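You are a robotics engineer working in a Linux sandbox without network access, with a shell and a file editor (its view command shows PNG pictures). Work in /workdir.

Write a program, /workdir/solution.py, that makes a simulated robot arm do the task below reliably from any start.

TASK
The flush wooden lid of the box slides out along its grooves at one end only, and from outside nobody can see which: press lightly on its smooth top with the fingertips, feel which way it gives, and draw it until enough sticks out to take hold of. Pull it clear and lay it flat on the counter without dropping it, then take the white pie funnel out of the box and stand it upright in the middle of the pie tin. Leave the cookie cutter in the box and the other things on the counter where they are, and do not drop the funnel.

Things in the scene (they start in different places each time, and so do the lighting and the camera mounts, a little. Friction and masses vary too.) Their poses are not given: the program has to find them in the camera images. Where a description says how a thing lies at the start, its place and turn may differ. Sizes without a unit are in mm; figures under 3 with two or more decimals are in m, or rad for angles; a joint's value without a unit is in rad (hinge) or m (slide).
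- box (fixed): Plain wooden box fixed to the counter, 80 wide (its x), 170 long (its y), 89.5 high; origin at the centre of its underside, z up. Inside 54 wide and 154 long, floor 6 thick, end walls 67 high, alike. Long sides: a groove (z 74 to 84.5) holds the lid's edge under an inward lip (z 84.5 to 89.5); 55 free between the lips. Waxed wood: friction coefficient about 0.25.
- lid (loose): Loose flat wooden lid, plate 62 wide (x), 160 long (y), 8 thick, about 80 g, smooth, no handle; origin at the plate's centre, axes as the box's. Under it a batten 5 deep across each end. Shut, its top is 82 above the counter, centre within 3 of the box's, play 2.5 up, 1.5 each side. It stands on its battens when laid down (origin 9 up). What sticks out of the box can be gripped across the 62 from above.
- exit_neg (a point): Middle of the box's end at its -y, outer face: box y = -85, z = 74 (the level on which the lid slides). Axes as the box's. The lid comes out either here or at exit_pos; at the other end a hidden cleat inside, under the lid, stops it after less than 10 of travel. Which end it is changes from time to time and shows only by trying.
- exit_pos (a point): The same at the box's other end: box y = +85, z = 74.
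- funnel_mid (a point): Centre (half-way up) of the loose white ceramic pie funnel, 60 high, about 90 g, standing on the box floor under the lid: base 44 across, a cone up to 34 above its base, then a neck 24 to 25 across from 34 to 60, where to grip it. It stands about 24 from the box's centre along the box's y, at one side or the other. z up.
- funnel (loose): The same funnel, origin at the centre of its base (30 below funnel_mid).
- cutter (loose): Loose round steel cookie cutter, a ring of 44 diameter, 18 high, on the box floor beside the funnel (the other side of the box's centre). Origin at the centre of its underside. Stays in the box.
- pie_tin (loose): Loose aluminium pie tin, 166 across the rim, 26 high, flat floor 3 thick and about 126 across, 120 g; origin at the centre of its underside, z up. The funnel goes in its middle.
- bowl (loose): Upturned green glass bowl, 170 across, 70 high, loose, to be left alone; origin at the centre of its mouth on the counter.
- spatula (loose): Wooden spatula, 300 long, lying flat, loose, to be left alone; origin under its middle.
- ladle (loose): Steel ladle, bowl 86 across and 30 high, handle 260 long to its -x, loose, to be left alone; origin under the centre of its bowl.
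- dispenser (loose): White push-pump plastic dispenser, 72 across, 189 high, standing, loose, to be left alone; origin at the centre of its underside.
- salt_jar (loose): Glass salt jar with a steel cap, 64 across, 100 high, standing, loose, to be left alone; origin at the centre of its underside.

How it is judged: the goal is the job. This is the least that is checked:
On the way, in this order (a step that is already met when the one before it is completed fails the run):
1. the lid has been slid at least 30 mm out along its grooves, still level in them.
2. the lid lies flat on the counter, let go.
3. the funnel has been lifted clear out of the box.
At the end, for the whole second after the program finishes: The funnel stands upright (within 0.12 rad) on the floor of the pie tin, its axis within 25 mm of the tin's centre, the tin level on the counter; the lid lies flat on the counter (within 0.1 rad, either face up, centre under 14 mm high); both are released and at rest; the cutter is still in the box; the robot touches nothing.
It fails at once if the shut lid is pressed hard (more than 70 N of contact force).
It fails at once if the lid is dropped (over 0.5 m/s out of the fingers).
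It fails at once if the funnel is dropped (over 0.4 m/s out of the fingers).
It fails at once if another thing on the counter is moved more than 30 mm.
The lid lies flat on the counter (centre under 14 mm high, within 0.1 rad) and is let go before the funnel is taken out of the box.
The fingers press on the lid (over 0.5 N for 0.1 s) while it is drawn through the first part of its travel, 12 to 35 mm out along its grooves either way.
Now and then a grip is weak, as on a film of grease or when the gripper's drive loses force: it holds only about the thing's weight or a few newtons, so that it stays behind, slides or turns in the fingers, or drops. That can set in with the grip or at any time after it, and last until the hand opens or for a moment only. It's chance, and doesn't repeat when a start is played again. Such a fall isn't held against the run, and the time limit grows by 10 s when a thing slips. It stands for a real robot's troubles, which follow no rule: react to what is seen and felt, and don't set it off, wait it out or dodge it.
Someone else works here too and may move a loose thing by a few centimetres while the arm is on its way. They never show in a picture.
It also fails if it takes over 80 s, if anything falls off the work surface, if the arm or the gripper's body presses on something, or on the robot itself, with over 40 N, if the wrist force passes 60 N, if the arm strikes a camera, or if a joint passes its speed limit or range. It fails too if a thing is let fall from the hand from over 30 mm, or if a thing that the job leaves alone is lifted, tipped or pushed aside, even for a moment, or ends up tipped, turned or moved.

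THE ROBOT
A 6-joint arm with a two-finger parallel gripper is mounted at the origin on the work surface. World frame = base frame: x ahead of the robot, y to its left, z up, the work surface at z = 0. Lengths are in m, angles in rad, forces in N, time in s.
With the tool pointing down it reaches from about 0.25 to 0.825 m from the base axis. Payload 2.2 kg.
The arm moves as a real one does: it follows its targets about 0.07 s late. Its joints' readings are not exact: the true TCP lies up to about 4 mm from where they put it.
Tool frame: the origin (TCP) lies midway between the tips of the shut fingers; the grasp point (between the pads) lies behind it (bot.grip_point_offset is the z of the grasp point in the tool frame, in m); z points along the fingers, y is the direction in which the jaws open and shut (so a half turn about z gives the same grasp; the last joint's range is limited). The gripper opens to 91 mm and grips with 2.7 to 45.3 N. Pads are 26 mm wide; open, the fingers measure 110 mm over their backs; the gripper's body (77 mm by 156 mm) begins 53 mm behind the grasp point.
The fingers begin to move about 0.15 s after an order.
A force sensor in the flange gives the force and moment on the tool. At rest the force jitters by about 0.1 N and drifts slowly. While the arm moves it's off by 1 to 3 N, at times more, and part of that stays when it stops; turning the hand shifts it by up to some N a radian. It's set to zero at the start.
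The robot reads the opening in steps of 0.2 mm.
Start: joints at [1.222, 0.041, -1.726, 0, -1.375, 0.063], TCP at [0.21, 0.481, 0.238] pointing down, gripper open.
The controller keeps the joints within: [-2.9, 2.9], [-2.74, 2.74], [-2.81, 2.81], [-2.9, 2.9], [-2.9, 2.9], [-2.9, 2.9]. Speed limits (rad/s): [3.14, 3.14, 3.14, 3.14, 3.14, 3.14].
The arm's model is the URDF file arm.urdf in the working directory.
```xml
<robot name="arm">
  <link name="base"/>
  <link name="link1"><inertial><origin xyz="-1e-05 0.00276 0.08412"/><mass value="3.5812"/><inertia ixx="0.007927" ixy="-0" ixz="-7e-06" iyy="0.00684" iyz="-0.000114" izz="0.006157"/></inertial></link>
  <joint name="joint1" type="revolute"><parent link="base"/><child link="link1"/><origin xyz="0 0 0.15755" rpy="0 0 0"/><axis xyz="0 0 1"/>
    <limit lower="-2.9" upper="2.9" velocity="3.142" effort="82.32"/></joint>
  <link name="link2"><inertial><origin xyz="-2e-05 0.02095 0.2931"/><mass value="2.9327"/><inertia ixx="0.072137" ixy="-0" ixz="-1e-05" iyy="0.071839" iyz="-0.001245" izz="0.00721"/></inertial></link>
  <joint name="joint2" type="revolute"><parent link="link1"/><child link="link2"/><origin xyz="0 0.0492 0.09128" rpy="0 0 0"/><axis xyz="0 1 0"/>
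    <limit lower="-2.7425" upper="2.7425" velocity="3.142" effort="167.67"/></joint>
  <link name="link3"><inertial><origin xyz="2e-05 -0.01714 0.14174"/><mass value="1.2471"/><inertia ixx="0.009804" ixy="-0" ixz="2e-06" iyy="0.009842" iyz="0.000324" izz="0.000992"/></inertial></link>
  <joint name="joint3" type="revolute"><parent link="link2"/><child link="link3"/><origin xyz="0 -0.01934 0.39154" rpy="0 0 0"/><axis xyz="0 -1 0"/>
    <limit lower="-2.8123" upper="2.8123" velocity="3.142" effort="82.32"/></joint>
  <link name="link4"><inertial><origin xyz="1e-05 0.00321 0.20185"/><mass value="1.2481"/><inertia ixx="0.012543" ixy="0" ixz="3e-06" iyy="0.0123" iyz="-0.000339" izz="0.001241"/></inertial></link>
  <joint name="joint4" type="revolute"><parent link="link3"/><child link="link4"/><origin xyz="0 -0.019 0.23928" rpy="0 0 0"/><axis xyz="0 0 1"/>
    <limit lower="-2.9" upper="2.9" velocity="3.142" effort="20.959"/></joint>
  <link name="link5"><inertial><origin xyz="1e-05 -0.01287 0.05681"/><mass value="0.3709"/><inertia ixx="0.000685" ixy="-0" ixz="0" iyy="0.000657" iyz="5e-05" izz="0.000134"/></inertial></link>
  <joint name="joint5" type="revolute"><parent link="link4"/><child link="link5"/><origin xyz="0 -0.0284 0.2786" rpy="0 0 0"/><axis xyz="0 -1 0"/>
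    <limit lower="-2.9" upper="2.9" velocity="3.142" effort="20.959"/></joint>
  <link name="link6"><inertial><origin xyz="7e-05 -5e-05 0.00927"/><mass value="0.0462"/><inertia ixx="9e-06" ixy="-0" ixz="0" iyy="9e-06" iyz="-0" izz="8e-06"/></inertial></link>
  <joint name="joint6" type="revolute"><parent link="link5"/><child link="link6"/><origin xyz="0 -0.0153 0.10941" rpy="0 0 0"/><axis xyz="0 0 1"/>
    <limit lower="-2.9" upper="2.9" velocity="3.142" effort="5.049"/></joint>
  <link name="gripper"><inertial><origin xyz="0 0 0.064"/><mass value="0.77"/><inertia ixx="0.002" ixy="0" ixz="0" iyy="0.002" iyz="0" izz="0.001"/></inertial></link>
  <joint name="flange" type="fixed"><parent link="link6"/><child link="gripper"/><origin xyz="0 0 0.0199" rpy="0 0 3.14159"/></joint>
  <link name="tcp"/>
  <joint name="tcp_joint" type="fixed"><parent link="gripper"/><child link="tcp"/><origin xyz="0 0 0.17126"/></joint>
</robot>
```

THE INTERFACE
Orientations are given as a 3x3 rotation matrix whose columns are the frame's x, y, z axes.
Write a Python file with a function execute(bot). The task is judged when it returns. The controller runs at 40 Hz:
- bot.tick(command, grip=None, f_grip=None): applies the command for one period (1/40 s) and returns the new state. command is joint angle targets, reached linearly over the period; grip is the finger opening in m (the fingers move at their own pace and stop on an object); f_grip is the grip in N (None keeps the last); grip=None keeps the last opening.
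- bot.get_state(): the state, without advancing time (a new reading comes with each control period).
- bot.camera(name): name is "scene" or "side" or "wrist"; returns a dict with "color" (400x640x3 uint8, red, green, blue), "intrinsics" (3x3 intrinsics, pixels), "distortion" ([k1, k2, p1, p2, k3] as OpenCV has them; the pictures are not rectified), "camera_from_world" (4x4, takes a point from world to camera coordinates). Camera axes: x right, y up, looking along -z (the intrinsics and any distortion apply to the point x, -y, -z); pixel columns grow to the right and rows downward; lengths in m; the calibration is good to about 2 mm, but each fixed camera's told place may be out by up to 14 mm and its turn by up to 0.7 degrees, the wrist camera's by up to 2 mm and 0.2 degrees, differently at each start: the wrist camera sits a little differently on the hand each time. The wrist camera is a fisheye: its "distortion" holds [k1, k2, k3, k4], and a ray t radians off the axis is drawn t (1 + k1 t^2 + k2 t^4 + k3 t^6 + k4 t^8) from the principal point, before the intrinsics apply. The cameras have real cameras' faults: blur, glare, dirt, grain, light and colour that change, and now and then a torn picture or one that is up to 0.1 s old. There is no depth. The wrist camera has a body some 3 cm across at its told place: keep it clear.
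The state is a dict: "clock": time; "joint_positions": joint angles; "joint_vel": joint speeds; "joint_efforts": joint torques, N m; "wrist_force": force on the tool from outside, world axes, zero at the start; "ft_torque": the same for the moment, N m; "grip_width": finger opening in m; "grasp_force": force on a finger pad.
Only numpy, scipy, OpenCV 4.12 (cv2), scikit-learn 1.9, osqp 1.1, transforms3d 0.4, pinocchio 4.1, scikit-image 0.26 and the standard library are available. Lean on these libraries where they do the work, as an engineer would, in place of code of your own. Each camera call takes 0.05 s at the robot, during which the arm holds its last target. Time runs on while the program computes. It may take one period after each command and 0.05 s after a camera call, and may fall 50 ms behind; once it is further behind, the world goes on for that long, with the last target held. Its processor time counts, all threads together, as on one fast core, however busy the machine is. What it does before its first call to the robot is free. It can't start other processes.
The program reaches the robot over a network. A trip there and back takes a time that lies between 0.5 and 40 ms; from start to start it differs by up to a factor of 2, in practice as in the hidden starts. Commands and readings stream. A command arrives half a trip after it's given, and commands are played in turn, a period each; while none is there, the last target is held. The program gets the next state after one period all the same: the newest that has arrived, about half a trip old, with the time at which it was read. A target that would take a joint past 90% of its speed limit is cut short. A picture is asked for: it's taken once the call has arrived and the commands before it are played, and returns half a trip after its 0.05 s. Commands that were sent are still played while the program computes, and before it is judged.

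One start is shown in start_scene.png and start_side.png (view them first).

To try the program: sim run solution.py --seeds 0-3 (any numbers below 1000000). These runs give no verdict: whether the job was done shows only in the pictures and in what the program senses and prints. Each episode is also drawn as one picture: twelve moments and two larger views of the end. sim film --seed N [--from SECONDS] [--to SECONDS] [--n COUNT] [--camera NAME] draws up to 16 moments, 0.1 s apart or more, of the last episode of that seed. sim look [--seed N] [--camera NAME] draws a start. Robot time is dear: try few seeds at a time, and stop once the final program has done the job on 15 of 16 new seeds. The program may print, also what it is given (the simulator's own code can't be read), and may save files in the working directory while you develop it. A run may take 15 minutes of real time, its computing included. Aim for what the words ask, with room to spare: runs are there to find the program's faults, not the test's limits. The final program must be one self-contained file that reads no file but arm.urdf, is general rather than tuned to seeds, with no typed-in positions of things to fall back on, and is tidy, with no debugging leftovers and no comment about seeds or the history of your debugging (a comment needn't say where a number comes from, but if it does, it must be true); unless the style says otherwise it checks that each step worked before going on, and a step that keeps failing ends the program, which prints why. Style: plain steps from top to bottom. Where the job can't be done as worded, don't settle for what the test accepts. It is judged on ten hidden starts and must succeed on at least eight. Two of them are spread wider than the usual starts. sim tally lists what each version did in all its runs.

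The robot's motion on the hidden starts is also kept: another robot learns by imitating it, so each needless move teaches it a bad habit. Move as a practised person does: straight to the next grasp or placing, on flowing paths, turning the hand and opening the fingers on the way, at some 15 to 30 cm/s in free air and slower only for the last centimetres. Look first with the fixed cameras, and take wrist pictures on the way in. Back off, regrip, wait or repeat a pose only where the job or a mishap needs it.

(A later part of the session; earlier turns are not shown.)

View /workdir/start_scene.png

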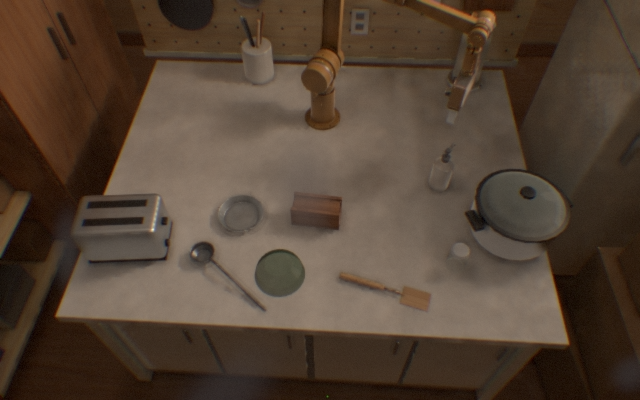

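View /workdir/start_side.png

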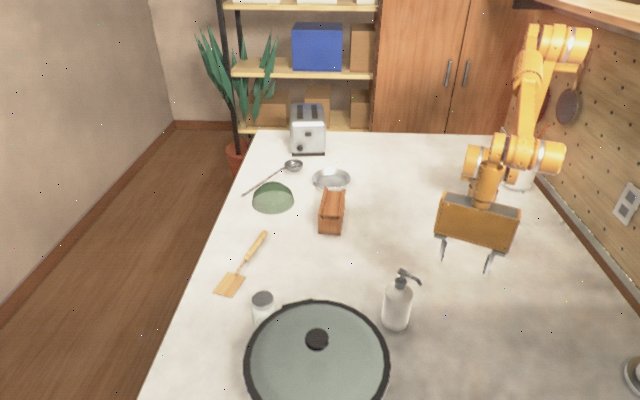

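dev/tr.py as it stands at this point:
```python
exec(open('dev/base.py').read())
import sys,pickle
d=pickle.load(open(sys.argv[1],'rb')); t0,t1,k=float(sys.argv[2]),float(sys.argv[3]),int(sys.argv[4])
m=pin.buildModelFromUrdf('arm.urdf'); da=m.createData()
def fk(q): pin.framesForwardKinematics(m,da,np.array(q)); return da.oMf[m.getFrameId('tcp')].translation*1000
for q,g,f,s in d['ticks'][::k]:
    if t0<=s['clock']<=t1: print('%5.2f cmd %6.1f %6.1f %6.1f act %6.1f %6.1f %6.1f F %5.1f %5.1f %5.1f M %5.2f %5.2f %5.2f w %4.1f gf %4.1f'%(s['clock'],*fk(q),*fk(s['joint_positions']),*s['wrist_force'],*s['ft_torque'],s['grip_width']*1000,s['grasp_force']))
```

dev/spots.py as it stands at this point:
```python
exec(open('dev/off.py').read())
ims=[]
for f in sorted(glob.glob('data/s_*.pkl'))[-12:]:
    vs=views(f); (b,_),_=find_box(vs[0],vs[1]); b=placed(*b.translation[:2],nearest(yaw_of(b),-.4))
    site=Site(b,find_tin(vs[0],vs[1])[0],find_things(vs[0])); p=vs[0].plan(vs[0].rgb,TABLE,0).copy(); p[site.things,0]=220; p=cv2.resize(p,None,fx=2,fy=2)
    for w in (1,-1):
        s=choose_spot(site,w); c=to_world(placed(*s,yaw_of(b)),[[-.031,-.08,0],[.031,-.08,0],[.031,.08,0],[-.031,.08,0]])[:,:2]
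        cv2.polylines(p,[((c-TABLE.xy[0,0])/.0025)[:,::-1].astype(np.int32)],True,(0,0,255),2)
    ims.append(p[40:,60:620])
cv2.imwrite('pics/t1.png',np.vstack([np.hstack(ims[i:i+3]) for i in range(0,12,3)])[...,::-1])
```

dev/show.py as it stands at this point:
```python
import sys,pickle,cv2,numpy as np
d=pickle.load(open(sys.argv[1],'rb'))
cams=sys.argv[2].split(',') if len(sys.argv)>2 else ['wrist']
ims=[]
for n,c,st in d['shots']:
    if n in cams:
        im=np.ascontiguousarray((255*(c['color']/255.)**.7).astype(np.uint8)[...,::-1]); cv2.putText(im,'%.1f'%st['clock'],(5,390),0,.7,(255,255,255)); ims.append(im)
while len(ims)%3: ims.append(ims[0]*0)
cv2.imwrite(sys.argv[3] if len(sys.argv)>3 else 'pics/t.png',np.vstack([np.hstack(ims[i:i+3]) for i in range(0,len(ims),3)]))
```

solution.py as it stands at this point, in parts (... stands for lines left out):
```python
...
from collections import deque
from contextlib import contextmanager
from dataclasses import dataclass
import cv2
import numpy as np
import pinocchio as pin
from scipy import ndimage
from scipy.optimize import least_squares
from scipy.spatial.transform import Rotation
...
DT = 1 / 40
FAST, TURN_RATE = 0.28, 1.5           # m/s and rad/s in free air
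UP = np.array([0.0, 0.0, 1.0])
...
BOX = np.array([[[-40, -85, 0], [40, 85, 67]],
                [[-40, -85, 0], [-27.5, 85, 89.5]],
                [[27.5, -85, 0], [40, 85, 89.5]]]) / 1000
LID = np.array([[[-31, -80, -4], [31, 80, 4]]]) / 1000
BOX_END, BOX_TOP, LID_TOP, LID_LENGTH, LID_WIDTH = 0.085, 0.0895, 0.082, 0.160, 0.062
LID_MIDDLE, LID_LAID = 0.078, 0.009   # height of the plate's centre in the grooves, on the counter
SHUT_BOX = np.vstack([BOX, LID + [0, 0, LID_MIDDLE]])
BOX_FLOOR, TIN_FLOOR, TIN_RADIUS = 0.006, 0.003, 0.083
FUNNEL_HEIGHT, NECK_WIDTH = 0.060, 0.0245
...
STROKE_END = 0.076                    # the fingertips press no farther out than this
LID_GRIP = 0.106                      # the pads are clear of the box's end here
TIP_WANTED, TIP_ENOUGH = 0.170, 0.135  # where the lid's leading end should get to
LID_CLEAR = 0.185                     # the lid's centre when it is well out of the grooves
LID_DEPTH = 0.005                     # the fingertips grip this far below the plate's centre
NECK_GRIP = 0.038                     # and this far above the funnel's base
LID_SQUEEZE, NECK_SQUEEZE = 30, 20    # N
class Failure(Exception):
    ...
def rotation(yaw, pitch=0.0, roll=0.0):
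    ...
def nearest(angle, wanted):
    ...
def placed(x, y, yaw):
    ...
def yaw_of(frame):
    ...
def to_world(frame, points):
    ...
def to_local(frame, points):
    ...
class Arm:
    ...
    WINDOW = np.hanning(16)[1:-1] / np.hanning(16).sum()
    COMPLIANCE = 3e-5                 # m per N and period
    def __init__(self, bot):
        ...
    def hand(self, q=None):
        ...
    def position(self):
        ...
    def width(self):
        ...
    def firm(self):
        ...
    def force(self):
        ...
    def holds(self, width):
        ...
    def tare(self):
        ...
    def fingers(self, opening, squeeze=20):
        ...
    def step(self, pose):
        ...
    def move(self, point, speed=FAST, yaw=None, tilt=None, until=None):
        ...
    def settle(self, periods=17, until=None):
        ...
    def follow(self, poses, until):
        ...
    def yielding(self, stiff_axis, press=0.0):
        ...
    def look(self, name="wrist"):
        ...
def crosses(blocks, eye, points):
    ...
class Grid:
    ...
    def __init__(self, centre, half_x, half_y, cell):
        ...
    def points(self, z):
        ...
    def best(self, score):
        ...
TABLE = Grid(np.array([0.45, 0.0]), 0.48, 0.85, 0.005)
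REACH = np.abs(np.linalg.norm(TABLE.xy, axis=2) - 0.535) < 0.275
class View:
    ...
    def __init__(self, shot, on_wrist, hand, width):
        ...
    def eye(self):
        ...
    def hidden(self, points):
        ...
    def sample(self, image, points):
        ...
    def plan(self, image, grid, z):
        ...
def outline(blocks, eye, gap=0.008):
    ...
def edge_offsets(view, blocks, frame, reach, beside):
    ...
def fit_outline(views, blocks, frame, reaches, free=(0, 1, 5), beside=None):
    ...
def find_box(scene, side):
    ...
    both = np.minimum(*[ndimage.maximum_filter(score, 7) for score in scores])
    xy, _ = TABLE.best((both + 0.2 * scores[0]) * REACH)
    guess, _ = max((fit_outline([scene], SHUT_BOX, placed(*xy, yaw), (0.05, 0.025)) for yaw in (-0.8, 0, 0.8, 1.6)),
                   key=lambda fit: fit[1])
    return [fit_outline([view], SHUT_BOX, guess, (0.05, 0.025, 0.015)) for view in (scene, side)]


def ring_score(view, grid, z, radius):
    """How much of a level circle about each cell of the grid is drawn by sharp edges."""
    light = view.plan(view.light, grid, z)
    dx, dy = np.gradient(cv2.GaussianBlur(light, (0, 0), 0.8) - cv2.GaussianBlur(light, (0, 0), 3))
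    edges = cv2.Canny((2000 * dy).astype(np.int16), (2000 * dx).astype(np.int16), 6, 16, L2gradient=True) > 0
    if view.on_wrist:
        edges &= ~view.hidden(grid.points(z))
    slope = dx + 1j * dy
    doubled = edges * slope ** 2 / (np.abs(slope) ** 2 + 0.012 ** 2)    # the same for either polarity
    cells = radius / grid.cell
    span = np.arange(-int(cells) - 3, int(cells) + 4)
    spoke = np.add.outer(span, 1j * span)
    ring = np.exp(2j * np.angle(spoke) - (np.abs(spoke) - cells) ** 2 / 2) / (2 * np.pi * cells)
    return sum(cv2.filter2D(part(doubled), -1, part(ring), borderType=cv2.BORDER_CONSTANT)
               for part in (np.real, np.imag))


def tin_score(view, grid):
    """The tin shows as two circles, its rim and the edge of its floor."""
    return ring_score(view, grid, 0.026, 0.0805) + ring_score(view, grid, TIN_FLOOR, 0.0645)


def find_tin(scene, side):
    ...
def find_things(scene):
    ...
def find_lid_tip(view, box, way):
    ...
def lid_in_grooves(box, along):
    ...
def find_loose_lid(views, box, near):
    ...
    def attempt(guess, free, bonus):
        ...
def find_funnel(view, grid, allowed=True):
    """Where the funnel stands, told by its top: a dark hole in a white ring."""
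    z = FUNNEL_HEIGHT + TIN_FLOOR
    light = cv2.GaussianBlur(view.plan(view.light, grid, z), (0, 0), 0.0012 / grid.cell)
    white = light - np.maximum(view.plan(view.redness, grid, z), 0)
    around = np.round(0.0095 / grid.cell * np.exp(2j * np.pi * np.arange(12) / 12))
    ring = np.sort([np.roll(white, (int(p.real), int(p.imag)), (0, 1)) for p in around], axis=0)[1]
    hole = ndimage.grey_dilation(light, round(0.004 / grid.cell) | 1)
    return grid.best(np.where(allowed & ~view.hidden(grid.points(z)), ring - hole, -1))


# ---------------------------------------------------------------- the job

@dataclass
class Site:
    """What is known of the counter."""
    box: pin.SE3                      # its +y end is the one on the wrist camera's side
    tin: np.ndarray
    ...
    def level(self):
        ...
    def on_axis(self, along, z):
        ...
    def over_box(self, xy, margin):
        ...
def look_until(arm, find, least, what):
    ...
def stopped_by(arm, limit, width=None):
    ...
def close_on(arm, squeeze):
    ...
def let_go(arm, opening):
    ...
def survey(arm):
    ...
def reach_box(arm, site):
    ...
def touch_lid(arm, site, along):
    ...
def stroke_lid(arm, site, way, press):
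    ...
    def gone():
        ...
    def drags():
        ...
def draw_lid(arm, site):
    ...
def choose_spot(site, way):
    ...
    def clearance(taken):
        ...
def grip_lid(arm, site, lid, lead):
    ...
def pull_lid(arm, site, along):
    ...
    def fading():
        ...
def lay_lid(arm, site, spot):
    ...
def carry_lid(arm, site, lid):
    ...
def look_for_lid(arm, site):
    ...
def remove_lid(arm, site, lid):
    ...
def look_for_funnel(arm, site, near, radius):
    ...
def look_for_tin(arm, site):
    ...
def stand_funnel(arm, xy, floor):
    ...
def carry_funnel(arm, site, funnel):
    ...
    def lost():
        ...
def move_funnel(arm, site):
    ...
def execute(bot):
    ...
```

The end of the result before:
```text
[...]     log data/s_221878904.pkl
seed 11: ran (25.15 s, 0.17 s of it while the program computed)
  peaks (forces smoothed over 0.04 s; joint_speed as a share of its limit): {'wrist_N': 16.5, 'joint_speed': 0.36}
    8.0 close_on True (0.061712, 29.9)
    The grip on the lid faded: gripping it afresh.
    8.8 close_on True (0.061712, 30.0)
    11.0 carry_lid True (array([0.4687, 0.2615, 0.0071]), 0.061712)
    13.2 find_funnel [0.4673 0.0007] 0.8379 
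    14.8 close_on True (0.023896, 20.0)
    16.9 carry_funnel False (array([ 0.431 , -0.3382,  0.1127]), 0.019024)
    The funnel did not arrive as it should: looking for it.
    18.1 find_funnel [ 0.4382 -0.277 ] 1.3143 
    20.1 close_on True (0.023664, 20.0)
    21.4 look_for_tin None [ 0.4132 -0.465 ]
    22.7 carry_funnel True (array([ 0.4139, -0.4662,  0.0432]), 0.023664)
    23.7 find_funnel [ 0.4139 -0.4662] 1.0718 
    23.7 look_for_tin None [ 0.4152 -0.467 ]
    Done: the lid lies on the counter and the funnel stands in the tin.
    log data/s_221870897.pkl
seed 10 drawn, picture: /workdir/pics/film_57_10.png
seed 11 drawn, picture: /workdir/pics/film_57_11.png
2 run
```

```bash
cd /workdir; python dev/tr.py data/s_221808265.pkl 15.3 17 2; echo; python dev/tr.py data/s_221878904.pkl 8.4 9.3 1 | cut -c1-6,95-; python dev/tr.py data/s_221870897.pkl 8.0 8.8 1 | cut -c1-6,95-; python - <<'E'
exec(open('dev/off.py').read())
ims=[]
for f,t in (('221837086',16.8),('221837848',17.1),('221878904',18.3),('221878904',28),('221870897',18),('221812923',13)):
    v=[v for v in views(f'data/s_{f}.pkl') if v.t>t][0]; ims.append((255*(v.rgb/255.)**.8).astype(np.uint8))
cv2.imwrite('pics/t.png',np.vstack([np.hstack(ims[:3]),np.hstack(ims[3:])])[...,::-1])
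E
```

View /workdir/pics/t.png

```text
15.32 cmd  503.1  -10.6   42.8 act  502.8  -11.4   42.2 F   0.2  -0.8  -0.2 M  0.11 -0.05 -0.04 w 23.9 gf 16.0
15.38 cmd  503.1  -10.6   42.8 act  502.8  -11.4   42.2 F  -0.7  -2.2   0.2 M -0.06 -0.03 -0.01 w 23.9 gf 20.0
15.43 cmd  503.1  -10.6   43.0 act  502.8  -11.4   42.2 F  -0.5  -2.4   0.3 M -0.07 -0.02 -0.02 w 23.9 gf 20.0
15.47 cmd  503.1  -10.6   43.9 act  502.8  -11.2   42.2 F  -0.4  -2.6   0.3 M -0.13  0.00 -0.02 w 23.9 gf 20.0
15.53 cmd  503.1  -10.6   46.7 act  502.8  -11.1   42.2 F  -0.8  -2.4   0.3 M -0.13 -0.02 -0.01 w 24.1 gf 11.2
15.57 cmd  503.1  -10.6   49.0 act  502.8  -10.9   42.5 F  -0.8  -2.5  -0.6 M -0.09 -0.03 -0.01 w 24.1 gf  3.7
15.62 cmd  503.1  -10.6   48.9 act  502.1  -10.8   44.3 F  -0.3  -2.7  -0.2 M -0.05 -0.01 -0.03 w 24.1 gf  3.1
15.68 cmd  503.1  -10.6   48.7 act  501.8  -10.8   45.7 F  -0.5  -2.7   0.1 M -0.10  0.01 -0.03 w 24.1 gf  3.1
15.72 cmd  503.1  -10.6   48.3 act  501.7  -10.7   46.2 F  -0.3  -2.8  -0.0 M -0.11  0.00 -0.03 w 24.1 gf  3.1
15.78 cmd  503.1  -10.6   47.6 act  501.7  -10.7   46.2 F  -0.3  -2.6  -0.2 M -0.13 -0.01 -0.03 w 24.1 gf  3.1
15.82 cmd  503.1  -10.6   46.7 act  501.7  -10.7   46.2 F  -0.7  -2.9   0.1 M -0.12 -0.01 -0.01 w 24.1 gf  3.1
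15.88 cmd  503.1  -10.6   45.8 act  501.7  -10.7   46.2 F  -0.5  -2.6  -0.0 M -0.12 -0.02 -0.02 w 24.1 gf  3.1
15.93 cmd  503.1  -10.6   44.8 act  501.7  -10.7   46.2 F  -0.6  -2.4  -0.1 M -0.14 -0.02 -0.02 w 24.1 gf  3.1
15.97 cmd  503.1  -10.6   43.8 act  501.7  -10.7   46.2 F  -0.6  -2.7   0.1 M -0.14 -0.01 -0.04 w 24.1 gf  3.1
16.02 cmd  503.1  -10.6   42.8 act  502.0  -10.6   46.1 F  -1.1  -2.6   0.5 M -0.11  0.06 -0.01 w 24.1 gf  3.1
16.07 cmd  503.1  -10.6   41.8 act  502.7  -10.6   45.3 F  -1.2  -2.9   0.8 M -0.13  0.03 -0.02 w 24.1 gf  3.1
16.12 cmd  503.1  -10.6   40.8 act  503.1  -10.6   44.3 F  -1.0  -2.2   0.4 M -0.13  0.01 -0.01 w 24.1 gf  3.1
16.18 cmd  503.1  -10.6   39.9 act  503.4  -10.6   43.2 F  -0.9  -1.9   0.6 M -0.11  0.03 -0.02 w 24.1 gf  3.1
16.23 cmd  503.1  -10.6   38.9 act  503.6  -10.6   42.0 F  -0.7  -2.4  -0.1 M -0.12  0.02 -0.03 w 24.4 gf  3.1
16.27 cmd  503.1  -10.6   37.9 act  503.9  -10.6   40.9 F  -0.3  -2.0   0.1 M -0.11  0.03 -0.01 w 24.4 gf  3.1
16.32 cmd  503.1  -10.6   36.9 act  504.2  -10.6   39.9 F  -0.4  -2.6   0.2 M -0.12  0.01 -0.04 w 24.4 gf  3.1
16.38 cmd  503.1  -10.6   35.9 act  504.4  -10.5   38.9 F  -0.6  -2.5   0.8 M -0.13  0.03 -0.01 w 24.4 gf  3.1
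16.43 cmd  503.1  -10.6   35.0 act  504.7  -10.5   38.0 F   0.1  -2.8   0.5 M -0.13  0.01 -0.03 w 24.4 gf  3.1
16.48 cmd  503.1  -10.6   34.0 act  505.0  -10.5   37.1 F  -0.4  -2.8   0.5 M -0.13  0.04 -0.03 w 24.4 gf  3.0
16.52 cmd  503.1  -10.6   33.0 act  505.3  -10.5   36.3 F  -0.3  -2.7   2.0 M -0.20  0.05 -0.01 w 24.6 gf  3.1
16.57 cmd  503.1  -10.7   32.0 act  505.6  -10.5   35.5 F  -0.3  -2.7   2.9 M -0.23  0.02 -0.02 w 25.1 gf  3.1
16.62 cmd  503.1  -10.7   31.0 act  505.3  -10.5   34.3 F  -0.6  -2.5   2.2 M -0.12 -0.00 -0.04 w 25.8 gf  3.1
16.68 cmd  503.1  -10.6   30.2 act  504.8  -10.5   32.9 F   0.5  -1.1   2.2 M  0.10 -0.05 -0.02 w 26.9 gf  3.1
16.73 cmd  503.1  -10.6   29.4 act  504.3  -10.5   31.6 F   0.0  -1.1   2.1 M  0.11 -0.03 -0.03 w 27.6 gf  3.1
16.77 cmd  503.2  -10.5   28.8 act  504.0  -10.5   30.5 F   0.2  -1.3   1.8 M  0.08 -0.03 -0.03 w 28.5 gf  3.1
16.82 cmd  503.2  -10.4   28.5 act  503.7  -10.6   29.5 F   0.7  -2.2   0.4 M -0.05 -0.06 -0.03 w 29.9 gf  0.1
16.88 cmd  503.3  -10.4   28.3 act  503.2  -10.6   28.6 F   0.1  -2.4  -0.2 M -0.05 -0.00 -0.02 w 33.9 gf  0.0
16.93 cmd  503.3  -10.4   28.4 act  502.9  -10.6   28.0 F  -0.6  -1.9  -0.4 M -0.08  0.00 -0.01 w 39.0 gf  0.0
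16.98 cmd  503.3  -10.4   29.5 act  502.8  -10.6   27.8 F  -0.4  -2.5  -0.2 M -0.08  0.00 -0.01 w 44.3 gf  0.0

 8.41 2 w 61.7 gf 30.0
 8.43 2 w 61.7 gf 30.0
 8.46 2 w 61.7 gf 30.0
 8.48 1 w 61.7 gf 30.0
 8.51 3 w 61.7 gf 30.0
 8.53 1 w 61.9 gf 12.6
 8.56 2 w 61.9 gf  6.6
 8.58 1 w 61.9 gf 20.0
 8.61 1 w 61.7 gf 20.0
 8.63 3 w 61.7 gf 20.0
 8.66 1 w 61.7 gf 20.0
 8.68 0 w 61.7 gf 20.0
 8.71 1 w 61.7 gf 20.0
 8.73 2 w 62.2 gf  0.0
 8.76 4 w 63.6 gf  0.0
 8.78 4 w 65.7 gf  0.0
 8.81 5 w 67.3 gf  0.0
 8.83 3 w 68.4 gf  0.0
 8.86 3 w 69.1 gf  0.0
 8.88 4 w 69.4 gf  0.0
 8.91 4 w 69.6 gf  0.0
 8.93 4 w 69.8 gf  0.0
 8.96 4 w 69.8 gf  0.0
 8.98 2 w 69.8 gf  0.0
 9.01 1 w 69.6 gf  0.0
 9.03 5 w 68.2 gf  0.0
 9.06 3 w 66.1 gf  0.0
 9.08 2 w 64.0 gf  0.0
 9.11 2 w 61.7 gf 29.3
 9.13 5 w 61.7 gf 30.0
 9.16 3 w 61.7 gf 30.0
 9.18 4 w 61.7 gf 30.0
 9.21 2 w 61.7 gf 30.0
 9.23 5 w 61.7 gf 30.0
 9.26 3 w 61.7 gf 30.0
 9.28 5 w 61.7 gf 30.0
 8.02 2 w 61.7 gf 29.9
 8.04 3 w 61.7 gf 29.9
 8.07 2 w 61.7 gf 29.9
 8.09 3 w 61.7 gf 29.9
 8.12 3 w 61.7 gf 29.9
 8.14 1 w 61.7 gf 29.9
 8.17 2 w 61.7 gf 29.9
 8.19 1 w 61.7 gf 29.9
 8.22 3 w 61.7 gf 22.5
 8.24 6 w 61.9 gf  9.5
 8.27 3 w 61.9 gf 20.0
 8.29 3 w 61.9 gf 20.0
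 8.32 1 w 61.9 gf 20.0
 8.34 2 w 61.9 gf 20.0
 8.37 1 w 61.9 gf 20.0
 8.39 0 w 61.9 gf 20.0
 8.42 1 w 62.2 gf  0.0
 8.44 1 w 63.6 gf  0.0
 8.47 0 w 65.7 gf  0.0
 8.49 0 w 67.3 gf  0.0
 8.52 0 w 68.4 gf  0.0
 8.54 1 w 69.1 gf  0.0
 8.57 1 w 69.4 gf  0.0
 8.59 0 w 69.6 gf  0.0
 8.62 0 w 69.8 gf  0.0
 8.64 3 w 69.8 gf  0.0
 8.67 2 w 69.8 gf  0.0
 8.69 1 w 69.6 gf  0.0
 8.72 1 w 68.2 gf  0.0
 8.74 0 w 66.1 gf  0.0
 8.77 1 w 64.0 gf  0.0
 8.79 5 w 61.7 gf 29.2
```

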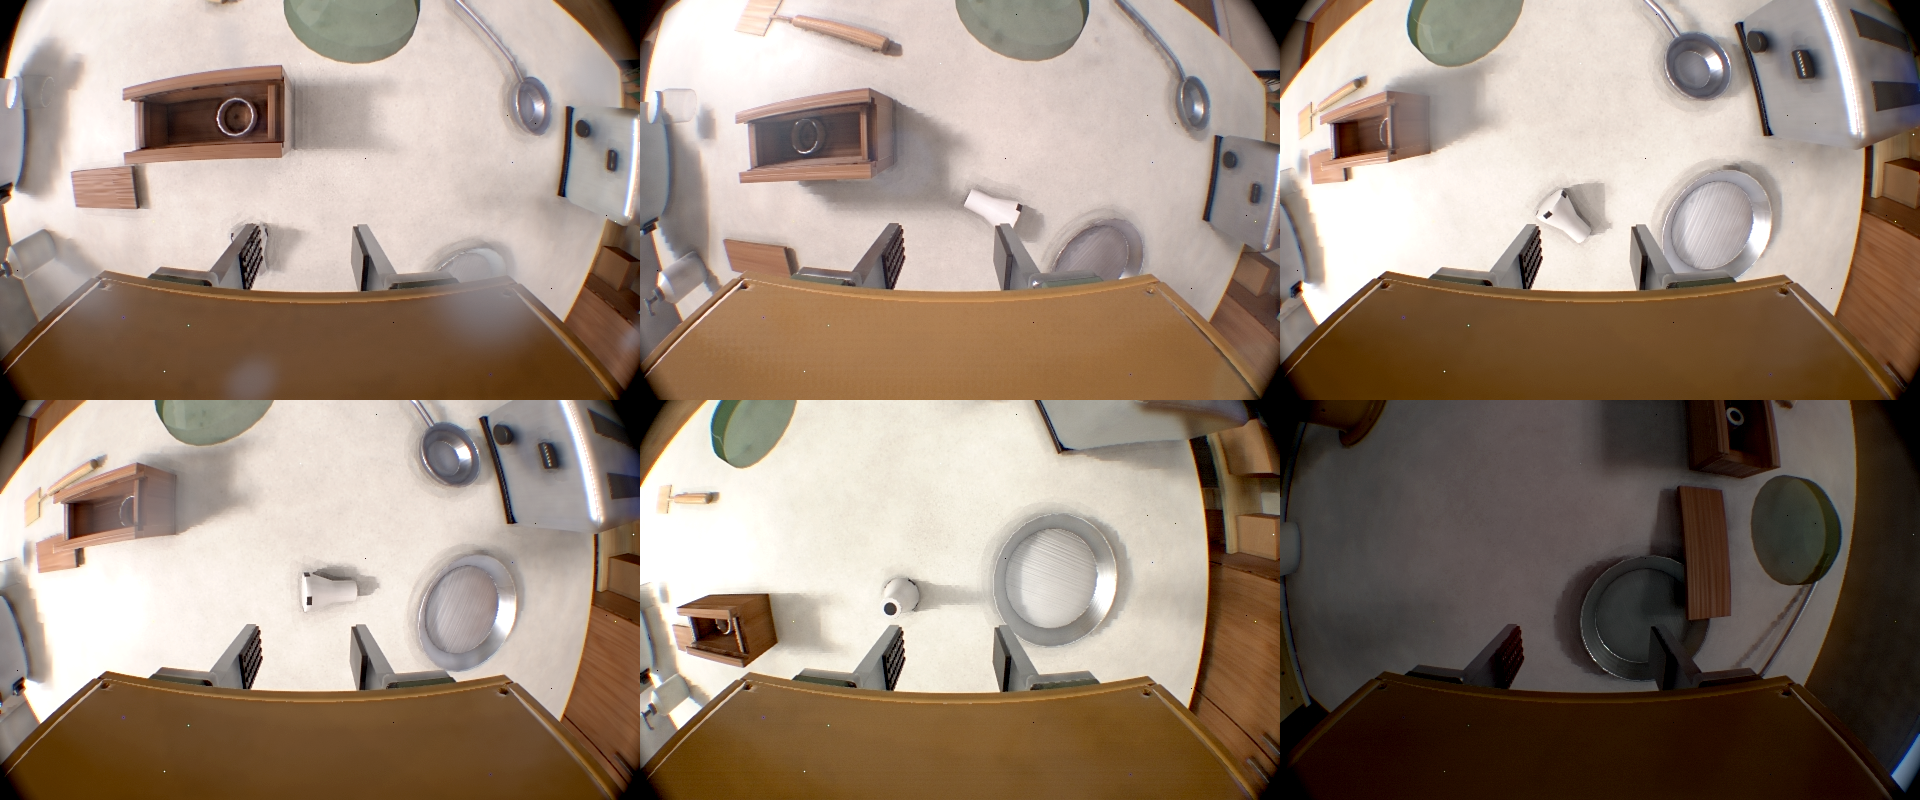

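```bash
cd /workdir; python - <<'E'
s=open('solution.py').read()
a=s.index("def ring_score"); b=s.index("def tin_score")
s=s[:a]+'''def edge_field(view, grid, z):
    """Sharp edges seen from above, as complex numbers with twice the angle of their normal,
    so that it does not matter which side is the brighter."""
    light = view.plan(view.light, grid, z)
    dx, dy = np.gradient(cv2.GaussianBlur(light, (0, 0), 0.8) - cv2.GaussianBlur(light, (0, 0), 3))
    edges = cv2.Canny((2000 * dy).astype(np.int16), (2000 * dx).astype(np.int16), 6, 16, L2gradient=True) > 0
    if view.on_wrist:
        edges &= ~view.hidden(grid.points(z))
    slope = dx + 1j * dy
    return edges * slope ** 2 / (np.abs(slope) ** 2 + 0.012 ** 2)


def match_edges(field, template):
    return sum(cv2.filter2D(part(field), -1, part(template), borderType=cv2.BORDER_CONSTANT)
               for part in (np.real, np.imag))


def ring_score(view, grid, z, radius):
    """How much of a level circle about each cell of the grid is drawn by edges."""
    cells = radius / grid.cell
    span = np.arange(-int(cells) - 3, int(cells) + 4)
    spoke = np.add.outer(span, 1j * span)
    ring = np.exp(2j * np.angle(spoke) - (np.abs(spoke) - cells) ** 2 / 2) / (2 * np.pi * cells)
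    return match_edges(edge_field(view, grid, z), ring)


'''+s[b:]
s=s.replace("hole = ndimage.grey_dilation(light, round(0.004 / grid.cell) | 1)","hole = cv2.dilate(light, cv2.getStructuringElement(cv2.MORPH_ELLIPSE, (round(0.008 / grid.cell) | 1,) * 2))")
s=s.replace('''# ---------------------------------------------------------------- the job''','''def find_fallen_funnel(view, grid):
    """The middle of the funnel lying on its side and the heading of its neck, by its outline."""
    z = 0.018
    field = edge_field(view, grid, z)
    light = view.plan(view.light, grid, z)
    shown = ~view.hidden(grid.points(z))
    dull = np.clip(np.median(light[shown]) - 0.2 - light, 0, 0.5) + ~shown * 0.2
    dull = dull + np.clip(view.plan(view.redness, grid, z) - np.median(view.plan(view.redness, grid, z)[shown]), 0, 0.5)
    side = np.array([-30 + 22j, -24 + 22j, 4 + 12.5j, 30 + 12j]) / 1000 / grid.cell
    half = round(0.044 / grid.cell)
    best = (None, -np.inf)
    for heading in np.arange(0, 2 * np.pi, 0.125):
        corners = np.r_[side, side[::-1].conj()] * np.exp(1j * heading) + half * (1 + 1j)
        shape = np.zeros((2 * half + 1,) * 2, np.uint8)
        cv2.fillPoly(shape, [np.round(16 * np.c_[corners.imag, corners.real]).astype(np.int32)], 255, shift=4)
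        dx, dy = np.gradient(cv2.GaussianBlur(shape / 255, (0, 0), 1.2))
        template = np.hypot(dx, dy) * np.exp(2j * np.arctan2(dy, dx))
        score = 3 * match_edges(field, template / np.abs(template).sum())
        xy, quality = grid.best(score - cv2.filter2D(dull, -1, shape / shape.sum()))
        best = max(best, ((xy, heading), quality), key=lambda fit: fit[1])
    return best


# ---------------------------------------------------------------- the job''')
open('solution.py','w').write(s)
E
cat > dev/t8.py <<'E'
exec(open('dev/off.py').read())
ims=[]
for f in sorted(glob.glob('data/s_*.pkl')):
    out=[]
    for v in views(f):
        w=v.gripper[0,0,1]
        if v.name!='wrist' or abs(w-.026)>.002 or v.t<11: continue
        p=v.hand.translation
        if out and v.t-last<.3: continue
        last=v.t
        g=Grid(p,.12,.12,.0012); xy,q=find_funnel(v,g); q2=find_funnel(v,g,np.linalg.norm(g.xy-xy,axis=2)>.015)[1]
        t=time.process_time(); (c,h),ql=find_fallen_funnel(v,Grid(p,.15,.15,.0015)); t=time.process_time()-t
        out.append('z%.0f up %.2f/%.2f lie %.2f'%(p[2]*1000,q,q2,ql))
        if p[2]>.15:
            G=Grid(p,.15,.15,.001); im=v.plan(v.rgb,G,.018).copy(); side=np.array([-30+22j,-24+22j,4+12.5j,30+12j]); k=np.r_[side,side[::-1].conj()]*np.exp(1j*h)+complex(*(c-G.xy[0,0])*1000)
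            cv2.polylines(im,[np.c_[k.imag,k.real].astype(np.int32)],True,(255,0,0)); cv2.putText(im,'%.2f %.2f'%(q,ql),(5,20),0,.6,(0,0,255)); ims.append(im)
    print(f[7:16],' | '.join(out))
print(t)
while len(ims)%5: ims.append(ims[0]*0)
cv2.imwrite('pics/t.png',np.vstack([np.hstack(ims[i:i+5]) for i in range(0,len(ims),5)])[...,::-1])
E
OMP_NUM_THREADS=1 python dev/t8.py; python dev/tr.py data/s_221808265.pkl 18.8 22.8 4
```

View /workdir/pics/t.png

```text
221367347 
221373082 z131 up 0.83/0.00 lie 0.42 | z109 up 1.96/0.11 lie 0.33
221373810 z131 up 0.99/-0.01 lie 0.32 | z109 up 1.06/0.01 lie 0.40
221375166 z131 up 1.38/-0.08 lie 0.30 | z109 up 1.23/0.12 lie 0.44
221398171 z132 up 1.93/0.00 lie 0.39 | z109 up 2.09/0.14 lie 0.40
221403930 z134 up 0.48/0.02 lie 0.44 | z108 up 1.04/0.18 lie 0.35
221492818 z135 up 1.28/0.01 lie 0.32 | z109 up 1.46/0.28 lie 0.36
221493251 z133 up 1.05/-0.02 lie 0.39 | z109 up 1.24/0.06 lie 0.43
221494908 z134 up 1.15/-0.02 lie 0.28 | z109 up 0.94/-0.05 lie 0.55
221496603 z134 up 1.02/0.01 lie 0.38 | z109 up 1.13/0.20 lie 0.47
221519844 z135 up 0.78/-0.03 lie 0.32 | z109 up 1.04/0.02 lie 0.40
221521143 z133 up 1.57/0.00 lie 0.31 | z110 up 2.04/0.09 lie 0.37
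221522921 z133 up 1.29/-0.05 lie 0.29 | z110 up 1.12/0.06 lie 0.42
221524889 z134 up 1.26/-0.08 lie 0.31 | z109 up 1.31/0.01 lie 0.37
221606767 z134 up 1.29/0.01 lie 0.32 | z109 up 1.45/0.30 lie 0.37
221641963 z134 up 1.01/-0.03 lie 0.38 | z109 up 1.25/0.07 lie 0.41
221686842 z134 up 1.25/-0.08 lie 0.31 | z109 up 1.29/0.01 lie 0.37
221717353 z134 up 0.79/-0.03 lie 0.32 | z160 up 1.07/-0.05 lie 0.27 | z109 up 1.04/0.04 lie 0.42
221808265 z135 up 1.29/0.00 lie 0.34 | z158 up 1.31/0.17 lie 0.31 | z109 up 1.42/0.28 lie 0.36
221812923 z133 up 0.62/0.00 lie 0.41 | z109 up 1.94/0.14 lie 0.31
221837086 z132 up 1.02/-0.02 lie 0.40 | z160 up -0.09/-0.10 lie 0.24 | z160 up -0.09/-0.10 lie 0.24
221837848 z134 up 1.14/-0.01 lie 0.30 | z160 up -0.09/-0.09 lie 0.45 | z159 up -0.08/-0.10 lie 0.48
221870897 z134 up 0.80/-0.02 lie 0.31 | z161 up 1.22/-0.02 lie 0.30 | z109 up 1.02/0.04 lie 0.43
221878904 z134 up 1.01/0.01 lie 0.39 | z160 up 0.06/0.03 lie 0.69 | z160 up -0.04/-0.06 lie 0.74 | z160 up 0.05/-0.01 lie 0.60 | z160 up -0.03/-0.04 lie 0.58
0.3649011400000006
18.89 cmd  504.1   -8.1   73.9 act  504.3   -8.1   81.7 F  -1.1  -2.2   0.7 M -0.07  0.02 -0.03 w 55.9 gf  0.0
18.99 cmd  504.1   -8.1   64.0 act  504.3   -8.1   71.8 F  -0.4  -1.9  -0.8 M -0.06  0.00 -0.02 w 55.9 gf  0.0
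19.09 cmd  504.1   -8.1   54.1 act  504.2   -8.1   61.7 F   0.4  -2.2  -0.4 M -0.09 -0.02 -0.03 w 55.9 gf  0.0
19.19 cmd  504.1   -8.1   46.2 act  504.0   -8.1   51.9 F   0.1  -2.0  -0.9 M -0.05 -0.01 -0.01 w 55.9 gf  0.0
19.29 cmd  504.1   -8.1   43.1 act  503.6   -8.1   44.5 F  -0.1  -2.1  -0.7 M -0.07 -0.01 -0.02 w 55.9 gf  0.0
19.39 cmd  504.1   -8.1   42.8 act  503.6   -8.1   42.2 F  -0.2  -1.7   0.2 M -0.06  0.02 -0.00 w 52.9 gf  0.0
19.49 cmd  504.1   -8.1   42.9 act  503.7   -8.1   42.2 F  -0.1  -1.8   0.3 M -0.04 -0.01 -0.03 w 43.2 gf  0.0
19.59 cmd  504.1   -8.0   42.9 act  503.7   -8.1   42.2 F  -0.6  -1.8  -0.0 M -0.05 -0.00 -0.01 w 32.0 gf  0.0
19.69 cmd  504.1   -8.0   43.0 act  503.7   -8.1   42.2 F  -0.8  -1.5   0.1 M -0.02  0.02 -0.01 w 23.9 gf 20.0
19.79 cmd  504.1   -8.0   43.5 act  503.7   -8.1   42.2 F  -0.7  -1.7   0.1 M -0.05  0.02 -0.02 w 23.9 gf 20.0
19.89 cmd  504.1   -8.0   49.1 act  503.7   -8.1   42.2 F  -0.3  -1.3  -1.2 M -0.05  0.00 -0.01 w 23.9 gf 20.0
19.99 cmd  504.1   -8.0   63.3 act  501.2   -8.2   46.9 F  -0.7  -1.8  -1.4 M -0.07 -0.02 -0.03 w 23.9 gf 20.0
20.09 cmd  504.1   -8.0   81.1 act  498.6   -8.3   60.8 F  -0.8  -1.1  -0.9 M -0.05  0.01 -0.02 w 23.9 gf 20.0
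20.19 cmd  504.1   -8.1   99.0 act  499.8   -8.3   79.7 F   0.6  -1.4  -0.4 M -0.06 -0.03 -0.03 w 23.9 gf 20.0
20.29 cmd  504.1   -8.1  116.9 act  500.2   -8.3   98.1 F  -1.1  -1.6  -1.1 M -0.06 -0.01 -0.02 w 23.9 gf 20.0
20.39 cmd  504.0   -8.3  134.7 act  500.3   -8.2  115.9 F  -0.4  -1.6  -1.1 M -0.06 -0.00 -0.03 w 23.9 gf 20.0
20.49 cmd  502.9  -13.8  148.6 act  500.5   -8.2  133.3 F  -0.0  -1.9   0.1 M -0.05 -0.03 -0.03 w 23.9 gf 20.0
20.59 cmd  499.3  -31.8  153.3 act  500.2  -14.3  146.9 F  -0.2  -0.7  -0.6 M  0.07 -0.00 -0.03 w 23.9 gf 20.0
20.69 cmd  494.2  -57.4  152.5 act  498.8  -33.9  152.8 F  -0.6  -1.4  -0.4 M  0.01  0.01 -0.01 w 23.9 gf 20.0
20.79 cmd  489.0  -83.6  150.9 act  496.3  -60.4  155.0 F   1.0  -1.1  -0.1 M -0.06 -0.05 -0.00 w 23.9 gf 20.0
20.89 cmd  483.9 -108.9  146.1 act  490.0  -87.0  153.3 F  -0.6  -1.4  -0.9 M -0.07 -0.01 -0.03 w 23.9 gf 20.0
20.99 cmd  479.2 -132.6  136.2 act  485.4 -112.4  149.9 F  -0.4  -2.0  -0.3 M -0.08  0.00 -0.01 w 23.9 gf 20.0
21.09 cmd  474.6 -155.7  124.0 act  481.2 -136.3  140.5 F  -0.8  -1.7  -1.4 M -0.04  0.02 -0.03 w 23.9 gf 20.0
21.19 cmd  470.0 -178.7  111.8 act  476.4 -159.4  127.9 F  -0.0  -1.8  -0.4 M -0.07 -0.01 -0.02 w 23.9 gf 20.0
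21.29 cmd  465.9 -198.9  101.1 act  471.9 -182.3  115.5 F  -0.3  -1.8  -1.6 M -0.09 -0.01 -0.02 w 23.9 gf 20.0
21.39 cmd  463.9 -209.0   95.8 act  467.2 -200.9  104.6 F  -0.2  -2.6  -1.2 M -0.16  0.02 -0.01 w 23.9 gf 20.0
21.49 cmd  463.6 -210.5   95.0 act  464.8 -209.3   98.7 F  -1.2  -2.6  -1.1 M -0.13  0.04 -0.02 w 23.9 gf 20.0
21.59 cmd  463.6 -210.5   95.0 act  464.8 -210.3   97.5 F  -0.4  -1.7  -1.4 M -0.07 -0.01 -0.02 w 23.9 gf 20.0
21.76 cmd  463.6 -210.9   94.4 act  465.1 -210.4   97.1 F  -0.4  -1.6  -0.6 M -0.05 -0.01 -0.01 w 23.9 gf  8.1
21.86 cmd  463.2 -213.9   90.4 act  464.7 -210.9   95.3 F   0.3  -1.6  -0.1 M -0.03 -0.02 -0.01 w 23.7 gf 20.0
21.96 cmd  462.4 -220.0   82.2 act  464.0 -214.5   89.9 F  -0.4  -1.9  -0.9 M -0.05 -0.02 -0.02 w 23.7 gf 20.0
22.06 cmd  461.5 -226.7   73.1 act  462.7 -221.1   80.7 F  -0.3  -2.2  -0.6 M -0.05 -0.01 -0.02 w 23.7 gf 20.0
22.16 cmd  460.9 -231.5   65.0 act  461.2 -228.0   70.8 F  -0.9  -2.4  -1.0 M -0.08 -0.00 -0.01 w 23.7 gf 20.0
22.26 cmd  460.7 -232.9   58.6 act  460.4 -232.3   62.7 F  -0.2  -2.6  -0.7 M -0.10 -0.00 -0.02 w 23.7 gf 20.0
22.36 cmd  460.7 -233.0   53.1 act  460.3 -233.4   56.7 F  -0.0  -2.4  -0.6 M -0.08 -0.00 -0.02 w 23.7 gf 20.0
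22.46 cmd  460.7 -233.0   48.3 act  460.4 -233.4   51.7 F  -0.3  -2.8  -0.9 M -0.07 -0.02 -0.03 w 23.7 gf 20.0
22.56 cmd  460.7 -233.0   45.2 act  460.4 -233.4   47.3 F  -0.5  -1.8  -0.8 M -0.06  0.00 -0.00 w 23.7 gf 20.0
22.66 cmd  460.6 -232.9   44.8 act  460.5 -233.5   45.9 F  -3.6   0.3  19.6 M  0.32  0.66 -0.00 w 23.7 gf 20.2
22.76 cmd  460.2 -232.6   46.4 act  460.5 -233.5   45.9 F  -3.7   0.3  19.8 M  0.32  0.66 -0.01 w 23.7 gf 20.2
```

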